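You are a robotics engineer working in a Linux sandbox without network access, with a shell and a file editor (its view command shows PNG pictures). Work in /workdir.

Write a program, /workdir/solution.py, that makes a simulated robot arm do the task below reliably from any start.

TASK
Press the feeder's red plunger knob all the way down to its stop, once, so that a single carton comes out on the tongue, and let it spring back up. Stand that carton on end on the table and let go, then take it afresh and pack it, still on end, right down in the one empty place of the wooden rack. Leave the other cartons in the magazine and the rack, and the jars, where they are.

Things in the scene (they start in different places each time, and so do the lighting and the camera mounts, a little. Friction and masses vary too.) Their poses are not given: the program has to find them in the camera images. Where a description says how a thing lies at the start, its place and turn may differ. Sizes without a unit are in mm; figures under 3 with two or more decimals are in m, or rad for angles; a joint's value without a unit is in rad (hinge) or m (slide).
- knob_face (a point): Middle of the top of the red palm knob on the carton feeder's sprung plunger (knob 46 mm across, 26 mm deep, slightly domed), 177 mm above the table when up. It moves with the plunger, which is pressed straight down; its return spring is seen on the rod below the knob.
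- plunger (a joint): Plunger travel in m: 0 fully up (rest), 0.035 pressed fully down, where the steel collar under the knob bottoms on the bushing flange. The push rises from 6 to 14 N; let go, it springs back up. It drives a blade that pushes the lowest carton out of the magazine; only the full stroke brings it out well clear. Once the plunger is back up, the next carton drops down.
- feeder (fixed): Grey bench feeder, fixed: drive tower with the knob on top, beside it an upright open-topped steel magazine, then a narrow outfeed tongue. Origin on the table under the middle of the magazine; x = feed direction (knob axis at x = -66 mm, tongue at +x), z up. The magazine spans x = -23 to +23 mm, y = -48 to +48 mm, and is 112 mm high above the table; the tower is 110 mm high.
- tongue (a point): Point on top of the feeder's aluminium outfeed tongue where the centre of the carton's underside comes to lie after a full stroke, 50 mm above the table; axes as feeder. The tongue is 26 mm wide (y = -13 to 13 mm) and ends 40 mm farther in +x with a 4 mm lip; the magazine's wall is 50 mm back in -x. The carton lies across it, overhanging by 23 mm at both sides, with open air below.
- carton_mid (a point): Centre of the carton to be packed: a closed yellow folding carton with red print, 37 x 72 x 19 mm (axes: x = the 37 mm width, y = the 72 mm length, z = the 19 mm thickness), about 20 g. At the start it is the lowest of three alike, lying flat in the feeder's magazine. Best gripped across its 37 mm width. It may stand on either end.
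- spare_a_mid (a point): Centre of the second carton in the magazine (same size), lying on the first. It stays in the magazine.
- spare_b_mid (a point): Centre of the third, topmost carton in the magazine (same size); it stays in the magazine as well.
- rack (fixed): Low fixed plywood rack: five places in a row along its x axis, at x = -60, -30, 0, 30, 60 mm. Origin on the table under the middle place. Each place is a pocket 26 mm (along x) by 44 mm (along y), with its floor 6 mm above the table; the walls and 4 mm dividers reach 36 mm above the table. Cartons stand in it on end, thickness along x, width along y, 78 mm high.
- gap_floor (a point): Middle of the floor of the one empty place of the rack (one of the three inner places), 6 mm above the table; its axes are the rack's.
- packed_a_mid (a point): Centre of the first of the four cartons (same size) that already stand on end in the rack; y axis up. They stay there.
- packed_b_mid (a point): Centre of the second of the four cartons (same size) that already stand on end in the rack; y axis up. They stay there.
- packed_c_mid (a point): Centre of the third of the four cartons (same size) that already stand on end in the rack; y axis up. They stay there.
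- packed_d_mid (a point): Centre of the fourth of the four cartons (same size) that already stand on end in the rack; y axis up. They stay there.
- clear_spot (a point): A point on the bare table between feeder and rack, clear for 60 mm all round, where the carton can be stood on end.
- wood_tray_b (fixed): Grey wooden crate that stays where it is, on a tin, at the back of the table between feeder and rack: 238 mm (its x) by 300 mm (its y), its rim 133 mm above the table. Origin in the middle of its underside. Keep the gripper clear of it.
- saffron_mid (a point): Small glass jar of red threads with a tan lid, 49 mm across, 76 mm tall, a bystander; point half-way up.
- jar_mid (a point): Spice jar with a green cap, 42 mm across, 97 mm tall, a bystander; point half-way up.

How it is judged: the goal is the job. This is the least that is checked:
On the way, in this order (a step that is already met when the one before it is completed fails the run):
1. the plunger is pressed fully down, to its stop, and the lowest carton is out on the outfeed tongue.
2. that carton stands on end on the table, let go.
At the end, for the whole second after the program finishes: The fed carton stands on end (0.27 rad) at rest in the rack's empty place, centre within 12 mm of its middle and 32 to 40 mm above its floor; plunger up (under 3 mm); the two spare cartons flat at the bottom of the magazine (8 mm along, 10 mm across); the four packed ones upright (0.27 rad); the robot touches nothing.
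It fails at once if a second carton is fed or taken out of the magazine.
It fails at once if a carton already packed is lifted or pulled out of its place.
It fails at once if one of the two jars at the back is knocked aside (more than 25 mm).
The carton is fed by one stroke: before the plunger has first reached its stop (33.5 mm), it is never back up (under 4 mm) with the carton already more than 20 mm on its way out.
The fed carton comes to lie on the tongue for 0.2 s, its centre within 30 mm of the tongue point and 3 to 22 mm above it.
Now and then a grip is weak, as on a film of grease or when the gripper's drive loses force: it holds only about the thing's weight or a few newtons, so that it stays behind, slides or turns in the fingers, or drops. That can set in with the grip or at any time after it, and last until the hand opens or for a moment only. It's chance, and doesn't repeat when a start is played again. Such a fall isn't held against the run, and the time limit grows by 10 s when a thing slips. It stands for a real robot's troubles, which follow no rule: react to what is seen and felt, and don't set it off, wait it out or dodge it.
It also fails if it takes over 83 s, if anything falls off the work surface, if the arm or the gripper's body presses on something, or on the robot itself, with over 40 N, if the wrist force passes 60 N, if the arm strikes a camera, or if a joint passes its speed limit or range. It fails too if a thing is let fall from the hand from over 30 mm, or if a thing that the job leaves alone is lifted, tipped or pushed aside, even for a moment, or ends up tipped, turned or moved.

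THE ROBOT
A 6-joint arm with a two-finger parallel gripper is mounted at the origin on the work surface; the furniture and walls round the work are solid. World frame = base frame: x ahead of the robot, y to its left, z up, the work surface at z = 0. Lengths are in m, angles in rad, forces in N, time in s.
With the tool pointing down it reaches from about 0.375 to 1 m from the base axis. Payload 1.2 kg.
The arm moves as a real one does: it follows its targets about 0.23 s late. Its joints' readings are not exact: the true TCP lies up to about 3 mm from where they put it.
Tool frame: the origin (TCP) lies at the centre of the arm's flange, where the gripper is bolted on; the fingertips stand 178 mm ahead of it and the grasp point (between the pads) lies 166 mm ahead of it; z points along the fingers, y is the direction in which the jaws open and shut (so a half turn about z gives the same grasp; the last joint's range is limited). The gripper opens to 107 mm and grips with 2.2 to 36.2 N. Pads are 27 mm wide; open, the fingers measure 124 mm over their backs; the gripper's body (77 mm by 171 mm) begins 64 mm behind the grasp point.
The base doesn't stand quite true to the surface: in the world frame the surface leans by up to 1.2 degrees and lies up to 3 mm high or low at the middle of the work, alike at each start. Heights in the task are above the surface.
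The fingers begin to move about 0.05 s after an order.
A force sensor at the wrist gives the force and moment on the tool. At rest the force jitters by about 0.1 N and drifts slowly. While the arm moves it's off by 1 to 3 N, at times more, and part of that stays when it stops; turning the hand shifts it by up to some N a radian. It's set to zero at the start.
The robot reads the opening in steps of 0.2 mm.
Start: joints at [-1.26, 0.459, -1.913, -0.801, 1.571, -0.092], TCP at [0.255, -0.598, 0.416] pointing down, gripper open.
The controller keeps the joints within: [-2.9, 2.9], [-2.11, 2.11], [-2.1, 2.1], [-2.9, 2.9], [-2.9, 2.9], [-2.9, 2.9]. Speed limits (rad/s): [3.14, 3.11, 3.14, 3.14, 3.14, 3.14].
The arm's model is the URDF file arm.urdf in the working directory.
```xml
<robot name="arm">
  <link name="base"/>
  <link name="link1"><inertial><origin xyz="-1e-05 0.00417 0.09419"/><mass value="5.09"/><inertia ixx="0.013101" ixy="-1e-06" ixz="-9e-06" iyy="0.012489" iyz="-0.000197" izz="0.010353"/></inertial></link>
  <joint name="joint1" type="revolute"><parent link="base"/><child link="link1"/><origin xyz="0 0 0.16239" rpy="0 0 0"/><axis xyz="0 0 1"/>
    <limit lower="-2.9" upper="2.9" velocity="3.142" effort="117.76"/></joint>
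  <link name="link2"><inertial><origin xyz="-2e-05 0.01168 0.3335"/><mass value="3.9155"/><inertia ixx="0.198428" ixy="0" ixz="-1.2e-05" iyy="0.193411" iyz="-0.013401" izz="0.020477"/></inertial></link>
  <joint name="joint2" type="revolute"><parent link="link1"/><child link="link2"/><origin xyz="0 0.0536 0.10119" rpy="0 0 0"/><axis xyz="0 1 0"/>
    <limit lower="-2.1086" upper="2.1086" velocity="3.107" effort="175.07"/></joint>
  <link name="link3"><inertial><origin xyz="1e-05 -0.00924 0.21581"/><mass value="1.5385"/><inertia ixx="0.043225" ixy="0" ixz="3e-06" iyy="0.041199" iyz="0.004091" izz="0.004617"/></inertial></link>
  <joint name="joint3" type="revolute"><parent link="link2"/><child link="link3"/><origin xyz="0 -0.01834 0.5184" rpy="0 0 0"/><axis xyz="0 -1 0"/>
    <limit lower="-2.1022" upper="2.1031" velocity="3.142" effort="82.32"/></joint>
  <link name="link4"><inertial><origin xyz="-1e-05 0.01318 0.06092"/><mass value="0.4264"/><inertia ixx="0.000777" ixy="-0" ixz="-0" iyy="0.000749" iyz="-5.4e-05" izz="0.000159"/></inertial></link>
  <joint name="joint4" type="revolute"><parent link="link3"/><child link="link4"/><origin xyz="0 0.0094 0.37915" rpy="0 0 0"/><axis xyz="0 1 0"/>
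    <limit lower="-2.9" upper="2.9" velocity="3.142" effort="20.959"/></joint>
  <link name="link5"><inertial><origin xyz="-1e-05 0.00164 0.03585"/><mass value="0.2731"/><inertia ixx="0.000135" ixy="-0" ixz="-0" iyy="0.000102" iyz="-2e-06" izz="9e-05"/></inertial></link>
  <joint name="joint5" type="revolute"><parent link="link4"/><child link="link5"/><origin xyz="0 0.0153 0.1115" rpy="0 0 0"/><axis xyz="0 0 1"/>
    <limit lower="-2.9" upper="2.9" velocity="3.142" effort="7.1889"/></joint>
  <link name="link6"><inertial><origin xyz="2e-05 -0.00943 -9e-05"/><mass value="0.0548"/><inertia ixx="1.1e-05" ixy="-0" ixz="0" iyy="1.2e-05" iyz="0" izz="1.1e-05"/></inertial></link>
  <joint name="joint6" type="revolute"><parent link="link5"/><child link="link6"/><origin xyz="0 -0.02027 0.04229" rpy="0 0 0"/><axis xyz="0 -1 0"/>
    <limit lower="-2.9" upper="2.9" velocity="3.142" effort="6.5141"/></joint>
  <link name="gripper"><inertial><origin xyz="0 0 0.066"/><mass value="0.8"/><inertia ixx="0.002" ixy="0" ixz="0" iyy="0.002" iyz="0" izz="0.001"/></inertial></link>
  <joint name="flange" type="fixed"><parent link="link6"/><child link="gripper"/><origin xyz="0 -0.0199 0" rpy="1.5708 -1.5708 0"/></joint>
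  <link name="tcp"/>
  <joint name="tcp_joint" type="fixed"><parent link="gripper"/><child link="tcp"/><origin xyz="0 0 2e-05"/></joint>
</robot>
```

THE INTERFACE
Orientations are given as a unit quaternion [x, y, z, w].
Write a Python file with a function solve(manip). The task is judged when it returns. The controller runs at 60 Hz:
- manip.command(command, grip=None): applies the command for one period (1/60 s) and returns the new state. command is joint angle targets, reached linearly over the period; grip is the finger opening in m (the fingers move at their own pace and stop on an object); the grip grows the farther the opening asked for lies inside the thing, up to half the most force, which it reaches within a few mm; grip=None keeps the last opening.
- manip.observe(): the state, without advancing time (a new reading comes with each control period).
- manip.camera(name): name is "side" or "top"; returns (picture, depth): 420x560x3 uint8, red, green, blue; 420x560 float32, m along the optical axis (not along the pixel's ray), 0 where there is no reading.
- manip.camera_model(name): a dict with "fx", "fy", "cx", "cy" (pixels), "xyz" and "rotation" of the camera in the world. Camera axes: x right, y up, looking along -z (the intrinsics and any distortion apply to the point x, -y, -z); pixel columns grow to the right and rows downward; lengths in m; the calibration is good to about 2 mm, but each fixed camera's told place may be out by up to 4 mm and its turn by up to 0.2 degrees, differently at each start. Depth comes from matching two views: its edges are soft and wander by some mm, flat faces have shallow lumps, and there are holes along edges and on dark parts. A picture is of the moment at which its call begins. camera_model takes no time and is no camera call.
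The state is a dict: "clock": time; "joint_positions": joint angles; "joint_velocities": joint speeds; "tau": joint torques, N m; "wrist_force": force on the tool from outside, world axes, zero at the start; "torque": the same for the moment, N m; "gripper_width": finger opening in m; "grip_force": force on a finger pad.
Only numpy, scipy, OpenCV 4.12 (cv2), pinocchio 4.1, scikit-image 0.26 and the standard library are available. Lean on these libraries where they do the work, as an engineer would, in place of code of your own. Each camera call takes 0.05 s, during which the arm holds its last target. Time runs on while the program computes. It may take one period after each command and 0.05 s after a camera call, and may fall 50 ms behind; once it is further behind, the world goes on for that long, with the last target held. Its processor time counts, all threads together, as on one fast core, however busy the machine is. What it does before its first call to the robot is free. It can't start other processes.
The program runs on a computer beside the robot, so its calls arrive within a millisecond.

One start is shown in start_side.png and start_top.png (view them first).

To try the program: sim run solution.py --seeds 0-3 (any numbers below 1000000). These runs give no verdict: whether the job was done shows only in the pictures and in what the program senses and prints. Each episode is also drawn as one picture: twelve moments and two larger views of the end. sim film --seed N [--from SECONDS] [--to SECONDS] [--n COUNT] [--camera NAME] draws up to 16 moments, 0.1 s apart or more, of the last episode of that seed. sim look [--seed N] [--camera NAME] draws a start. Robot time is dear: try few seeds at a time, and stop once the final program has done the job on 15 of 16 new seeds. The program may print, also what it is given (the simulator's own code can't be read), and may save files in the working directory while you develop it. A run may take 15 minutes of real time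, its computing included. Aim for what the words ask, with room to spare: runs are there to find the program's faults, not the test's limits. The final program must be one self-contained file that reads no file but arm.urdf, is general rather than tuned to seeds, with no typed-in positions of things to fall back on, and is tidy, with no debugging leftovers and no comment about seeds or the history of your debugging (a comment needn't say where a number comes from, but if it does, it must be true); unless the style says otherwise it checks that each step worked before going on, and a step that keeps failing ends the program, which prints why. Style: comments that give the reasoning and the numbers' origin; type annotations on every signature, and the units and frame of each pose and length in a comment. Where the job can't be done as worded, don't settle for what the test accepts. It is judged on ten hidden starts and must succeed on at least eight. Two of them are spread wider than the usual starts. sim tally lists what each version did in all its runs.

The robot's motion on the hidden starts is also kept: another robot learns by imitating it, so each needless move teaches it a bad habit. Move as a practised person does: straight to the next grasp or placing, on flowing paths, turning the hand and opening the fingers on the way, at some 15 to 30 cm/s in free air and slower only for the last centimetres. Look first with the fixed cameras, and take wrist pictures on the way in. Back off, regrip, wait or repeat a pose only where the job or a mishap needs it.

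View /workdir/start_side.png

View /workdir/start_top.png

```bash
cd /workdir; ls -la; sim --help; nproc; python -V; cat arm.urdf | tail -8
```

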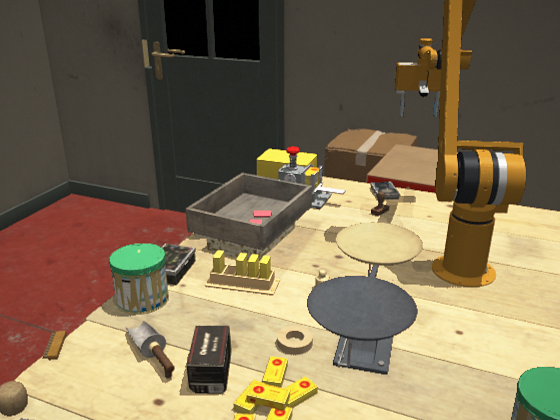

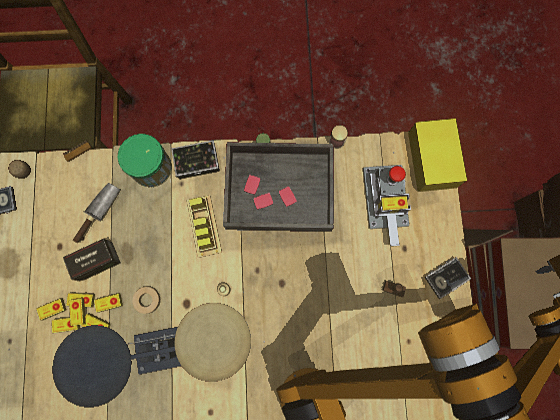

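```text
total 752
drwxr-xr-x  3 agent agent   4096 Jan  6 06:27 .
drwxr-xr-x 23 root  root    4096 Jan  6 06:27 ..
-rw-r--r--  1 agent agent   3036 Jan  1  1970 arm.urdf
drwxr-xr-x  2 agent agent   4096 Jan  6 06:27 pics
-rw-r--r--  1 agent agent 318515 Jan  1  1970 start_side.png
-rw-r--r--  1 agent agent 433500 Jan  1  1970 start_top.png
usage: sim [-h] {run,look,film,tally} ...

positional arguments:
  {run,look,film,tally}

options:
  -h, --help            show this help message and exit
4
Python 3.13.15
  <link name="link6"><inertial><origin xyz="2e-05 -0.00943 -9e-05"/><mass value="0.0548"/><inertia ixx="1.1e-05" ixy="-0" ixz="0" iyy="1.2e-05" iyz="0" izz="1.1e-05"/></inertial></link>
  <joint name="joint6" type="revolute"><parent link="link5"/><child link="link6"/><origin xyz="0 -0.02027 0.04229" rpy="0 0 0"/><axis xyz="0 -1 0"/>
    <limit lower="-2.9" upper="2.9" velocity="3.142" effort="6.5141"/></joint>
  <link name="gripper"><inertial><origin xyz="0 0 0.066"/><mass value="0.8"/><inertia ixx="0.002" ixy="0" ixz="0" iyy="0.002" iyz="0" izz="0.001"/></inertial></link>
  <joint name="flange" type="fixed"><parent link="link6"/><child link="gripper"/><origin xyz="0 -0.0199 0" rpy="1.5708 -1.5708 0"/></joint>
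  <link name="tcp"/>
  <joint name="tcp_joint" type="fixed"><parent link="gripper"/><child link="tcp"/><origin xyz="0 0 2e-05"/></joint>
</robot>
```

```bash
cd /workdir; sim run --help; sim look --help; sim film --help; sim tally --help; ls pics
```

```text
usage: sim run [-h] [--seeds SEEDS] [--film] program

positional arguments:
  program

options:
  -h, --help     show this help message and exit
  --seeds SEEDS
  --film
usage: sim look [-h] [--seed SEED] [--camera CAMERA]

options:
  -h, --help       show this help message and exit
  --seed SEED
  --camera CAMERA
usage: sim film [-h] [--seed SEED] [--from START] [--to STOP] [--n N]
                [--camera CAMERA]

options:
  -h, --help       show this help message and exit
  --seed SEED
  --from START
  --to STOP
  --n N
  --camera CAMERA
usage: sim tally [-h] [program]

positional arguments:
  program

options:
  -h, --help  show this help message and exit
```

```bash
cd /workdir; mkdir -p data; cat > grab.py <<'E'
import numpy as np, pickle, os, time
def solve(manip):
    d={}
    for n in ("top","side"):
        d[n]=[manip.camera(n) for _ in range(4)]
        d[n+"_m"]=manip.camera_model(n)
    d["s"]=manip.observe()
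    print(d["top_m"],d["side_m"],d["s"])
    pickle.dump(d,open("data/g_%d.pkl"%time.time_ns(),"wb"))
E
time sim run grab.py --seeds 0-7; ls data pics
```

```text
seed 0: ran (1.7 s)
  peaks (forces smoothed over 0.04 s; joint_speed as a share of its limit): {'wrist_N': 0.01, 'joint_speed': 0.0}
  printed:
    {'fx': 481.45690325580875, 'fy': 481.45690325580875, 'cx': 280.5561647404508, 'cy': 213.23296233676942, 'xyz': array([0.26835416, 0.09524448, 1.41397641]), 'rotation': array([-0.06700643,  0.07209848,  0.70449835, -0.70284708])} {'fx': 565.5046151119567, 'fy': 565.5046151119567, 'cx': 267.30382533892174, 'cy': 208.15085878487508, 'xyz': array([-0.09142138,  1.36910404,  0.74760251]), 'rotation': array([-0.11763458,  0.53679244,  0.81676574, -0.17581159])} {'clock': 0.4, 'joint_positions': array([-1.2603979 ,  0.45849751, -1.91327137, -0.80003408,  1.57081115,
           -0.09238946]), 'joint_velocities': array([ 0.0010319 , -0.0005822 ,  0.0001994 , -0.00112982,  0.00123614,
           -0.00108037]), 'tau': array([ 2.44613945e-01, -2.32038665e+01,  8.17525951e+00, -1.94646950e+00,
            9.77328955e-04, -6.36058042e-04]), 'wrist_force': array([0.0377007 , 0.07560371, 0.03645365]), 'torque': array([-0.00822428,  0.00280475,  0.01279261]), 'grip_force': 0.0, 'gripper_width': 0.106832}
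seed 1: ran (1.7 s)
  peaks (forces smoothed over 0.04 s; joint_speed as a share of its limit): {'wrist_N': 0.01, 'joint_speed': 0.0}
  printed:
    {'fx': 481.45690325580875, 'fy': 481.45690325580875, 'cx': 280.5561647404508, 'cy': 213.23296233676942, 'xyz': array([0.27057523, 0.08378244, 1.41112399]), 'rotation': array([-0.05662457,  0.06518786,  0.71081144, -0.69806253])} {'fx': 565.5046151119567, 'fy': 565.5046151119567, 'cx': 267.30382533892174, 'cy': 208.15085878487508, 'xyz': array([-0.07366655,  1.37443461,  0.77035833]), 'rotation': array([-0.10954201,  0.53076211,  0.82241   , -0.17301423])} {'clock': 0.4, 'joint_positions': array([-1.26041409,  0.4585122 , -1.91329262, -0.80005308,  1.57078424,
           -0.09241014]), 'joint_velocities': array([-0.00160322,  0.00083115,  0.00021758, -0.00260469,  0.00033897,
           -0.00023889]), 'tau': array([ 2.57933935e-01, -2.31946075e+01,  8.18628410e+00, -1.94885033e+00,
            4.33382047e-03,  9.69354784e-03]), 'wrist_force': array([ 0.12224562,  0.01799848, -0.03757178]), 'torque': array([-0.00172371,  0.00832783,  0.00048773]), 'grip_force': 0.0, 'gripper_width': 0.106832}
seed 2: ran (1.7 s)
  peaks (forces smoothed over 0.04 s; joint_speed as a share of its limit): {'wrist_N': 0.01, 'joint_speed': 0.0}
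  printed:
    {'fx': 481.45690325580875, 'fy': 481.45690325580875, 'cx': 280.5561647404508, 'cy': 213.23296233676942, 'xyz': array([0.25536086, 0.07736759, 1.43794898]), 'rotation': array([-0.06719442,  0.06764422,  0.71396212, -0.69366221])} {'fx': 565.5046151119567, 'fy': 565.5046151119567, 'cx': 267.30382533892174, 'cy': 208.15085878487508, 'xyz': array([-0.06919343,  1.36811964,  0.76508285]), 'rotation': array([-0.12111224,  0.53107892,  0.81987598, -0.17632462])} {'clock': 0.4, 'joint_positions': array([-1.26038841,  0.45854408, -1.91328605, -0.80006031,  1.57077581,
           -0.09239007]), 'joint_velocities': array([-0.00250596,  0.0002633 ,  0.00036188,  0.00107174,  0.00091907,
            0.00035791]), 'tau': array([ 2.38172950e-01, -2.32021628e+01,  8.19384810e+00, -1.95162865e+00,
            2.76328193e-04, -6.15436042e-03]), 'wrist_force': array([ 0.1021194 , -0.07077086,  0.0462705 ]), 'torque': array([ 0.00132684, -0.01120149, -0.00154055]), 'grip_force': 0.0, 'gripper_width': 0.106832}
seed 3: ran (1.7 s)
  peaks (forces smoothed over 0.04 s; joint_speed as a share of its limit): {'wrist_N': 0.01, 'joint_speed': 0.0}
  printed:
    {'fx': 481.45690325580875, 'fy': 481.45690325580875, 'cx': 280.5561647404508, 'cy': 213.23296233676942, 'xyz': array([0.27079658, 0.0767898 , 1.43313663]), 'rotation': array([-0.06311473,  0.06358751,  0.70862859, -0.69987047])} {'fx': 565.5046151119567, 'fy': 565.5046151119567, 'cx': 267.30382533892174, 'cy': 208.15085878487508, 'xyz': array([-0.09162233,  1.36474962,  0.76167319]), 'rotation': array([-0.10818638,  0.53180465,  0.81542337, -0.20140569])} {'clock': 0.4, 'joint_positions': array([-1.26038712,  0.4584825 , -1.9132609 , -0.80006938,  1.57078753,
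           -0.09237733]), 'joint_velocities': array([ 8.96749998e-04, -1.48024351e-03, -1.59593852e-03, -6.56671785e-04,
           -5.12763578e-05,  1.99982994e-03]), 'tau': array([ 2.45541729e-01, -2.31817816e+01,  8.19288663e+00, -1.94973107e+00,
            9.98724533e-03,  3.76919669e-03]), 'wrist_force': array([-0.03283673, -0.07986305,  0.00408468]), 'torque': array([ 0.0018772 , -0.00151552,  0.0016795 ]), 'grip_force': 0.0, 'gripper_width': 0.106832}
seed 4: ran (1.7 s)
  peaks (forces smoothed over 0.04 s; joint_speed as a share of its limit): {'wrist_N': 0.01, 'joint_speed': 0.0}
  printed:
    {'fx': 481.45690325580875, 'fy': 481.45690325580875, 'cx': 280.5561647404508, 'cy': 213.23296233676942, 'xyz': array([0.27232987, 0.08226502, 1.40858687]), 'rotation': array([-0.06749665,  0.07303597,  0.72838729, -0.67790995])} {'fx': 565.5046151119567, 'fy': 565.5046151119567, 'cx': 267.30382533892174, 'cy': 208.15085878487508, 'xyz': array([-0.08455146,  1.37639679,  0.77096212]), 'rotation': array([-0.10743687,  0.53723675,  0.81344829, -0.19528409])} {'clock': 0.4, 'joint_positions': array([-1.26043305,  0.45849468, -1.91327457, -0.80003573,  1.5708076 ,
           -0.09238678]), 'joint_velocities': array([-0.00240597,  0.00109886, -0.00126741, -0.00146509,  0.0008365 ,
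            0.00132797]), 'tau': array([ 2.45356410e-01, -2.32015819e+01,  8.18984606e+00, -1.94268632e+00,
            1.11932567e-02, -1.24487947e-02]), 'wrist_force': array([ 0.01701784, -0.03086252,  0.04802335]), 'torque': array([ 0.00891765,  0.00017285, -0.00837037]), 'grip_force': 0.0, 'gripper_width': 0.106832}
seed 5: ran (1.7 s)
  peaks (forces smoothed over 0.04 s; joint_speed as a share of its limit): {'wrist_N': 0.01, 'joint_speed': 0.0}
  printed:
    {'fx': 481.45690325580875, 'fy': 481.45690325580875, 'cx': 280.5561647404508, 'cy': 213.23296233676942, 'xyz': array([0.24641581, 0.08298133, 1.43826413]), 'rotation': array([-0.06974081,  0.07408172,  0.71573174, -0.69092416])} {'fx': 565.5046151119567, 'fy': 565.5046151119567, 'cx': 267.30382533892174, 'cy': 208.15085878487508, 'xyz': array([-0.06176283,  1.36434917,  0.75506671]), 'rotation': array([-0.11562442,  0.52950412,  0.82272925, -0.17138542])} {'clock': 0.4, 'joint_positions': array([-1.26038451,  0.45852526, -1.91326542, -0.80005848,  1.57080111,
           -0.09241313]), 'joint_velocities': array([-0.00064995, -0.00051819,  0.00180559, -0.00112529,  0.00131568,
            0.00207897]), 'tau': array([ 2.53165335e-01, -2.32155252e+01,  8.18773596e+00, -1.94184928e+00,
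            5.94008179e-03, -6.14703291e-03]), 'wrist_force': array([ 0.06281175,  0.0110609 , -0.00913447]), 'torque': array([ 0.00125223,  0.00276742, -0.00690274]), 'grip_force': 0.0, 'gripper_width': 0.106832}
seed 6: ran (1.7 s)
  peaks (forces smoothed over 0.04 s; joint_speed as a share of its limit): {'wrist_N': 0.01, 'joint_speed': 0.0}
  printed:
    {'fx': 481.45690325580875, 'fy': 481.45690325580875, 'cx': 280.5561647404508, 'cy': 213.23296233676942, 'xyz': array([0.25507504, 0.06375544, 1.43775535]), 'rotation': array([ 0.06537233, -0.06674161, -0.69582643,  0.71210785])} {'fx': 565.5046151119567, 'fy': 565.5046151119567, 'cx': 267.30382533892174, 'cy': 208.15085878487508, 'xyz': array([-0.08752662,  1.36229646,  0.77024849]), 'rotation': array([-0.1136485 ,  0.52732274,  0.82075987, -0.18806376])} {'clock': 0.4, 'joint_positions': array([-1.26040908,  0.45852489, -1.91328088, -0.80002894,  1.57081477,
           -0.09239487]), 'joint_velocities': array([ 5.17212993e-04,  1.29141401e-03, -9.01981581e-04, -1.07070755e-03,
           -2.36360332e-06, -1.46297950e-03]), 'tau': array([ 2.39306951e-01, -2.32053765e+01,  8.18511040e+00, -1.94210750e+00,
            3.32272125e-03,  1.02312294e-02]), 'wrist_force': array([0.10229862, 0.03340836, 0.0173317 ]), 'torque': array([-0.00022257,  0.00390535, -0.00084207]), 'grip_force': 0.0, 'gripper_width': 0.106832}
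seed 7: ran (1.7 s)
  peaks (forces smoothed over 0.04 s; joint_speed as a share of its limit): {'wrist_N': 0.01, 'joint_speed': 0.0}
  printed:
    {'fx': 481.45690325580875, 'fy': 481.45690325580875, 'cx': 280.5561647404508, 'cy': 213.23296233676942, 'xyz': array([0.27235972, 0.09374307, 1.40725215]), 'rotation': array([-0.05196575,  0.07442995,  0.70887757, -0.69946574])} {'fx': 565.5046151119567, 'fy': 565.5046151119567, 'cx': 267.30382533892174, 'cy': 208.15085878487508, 'xyz': array([-0.0892012 ,  1.34893451,  0.74073258]), 'rotation': array([-0.11023272,  0.53924427,  0.81175631, -0.19523335])} {'clock': 0.4, 'joint_positions': array([-1.26043291,  0.45851306, -1.91328038, -0.80003034,  1.57083678,
           -0.09238732]), 'joint_velocities': array([ 0.00112689,  0.00094158,  0.00101741, -0.00354683,  0.00040544,
            0.00039494]), 'tau': array([ 2.44962200e-01, -2.32024620e+01,  8.18701033e+00, -1.94917573e+00,
            6.47667766e-03, -6.23227219e-04]), 'wrist_force': array([ 0.07733371, -0.04284277, -0.08762315]), 'torque': array([-0.00545618, -0.01126635, -0.00898199]), 'grip_force': 0.0, 'gripper_width': 0.106832}
8 run
data:
g_1799216908167644606.pkl
g_1799216908760827146.pkl
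g_1799216909406843137.pkl
g_1799216909466095962.pkl
g_1799216927562260882.pkl
g_1799216928407936115.pkl
g_1799216928504624927.pkl
g_1799216932293408004.pkl

pics:

real	0m40.799s
user	0m0.039s
sys	0m0.012s
```

```bash
cd /workdir; cat > viz.py <<'E'
import numpy as np,pickle,glob,cv2
from scipy.spatial.transform import Rotation as Rot
xs=[0.26835416,0.27057523,0.25536086,0.27079658,0.27232987,0.24641581,0.25507504,0.27235972]
import os
for f in glob.glob('data/g_*'):
    d=pickle.load(open(f,'rb'));i=np.argmin(abs(np.array(xs)-d['top_m']['xyz'][0]));os.rename(f,'data/s%d.pkl'%i)
T=[];S=[]
for i in range(8):
    d=pickle.load(open('data/s%d.pkl'%i,'rb'))
    T.append(cv2.resize(d['top'][0][0][90:370,120:520],None,fx=2,fy=2,interpolation=cv2.INTER_CUBIC));S.append(cv2.resize(d['side'][0][0][100:380,100:500],None,fx=2,fy=2,interpolation=cv2.INTER_CUBIC))
for n,L in(('t',T),('s',S)):
    cv2.imwrite(f'pics/{n}.png',np.vstack([np.hstack(L[i:i+2]) for i in range(0,8,2)])[...,::-1])
E
python viz.py
```

View /workdir/pics/t.png

View /workdir/pics/s.png

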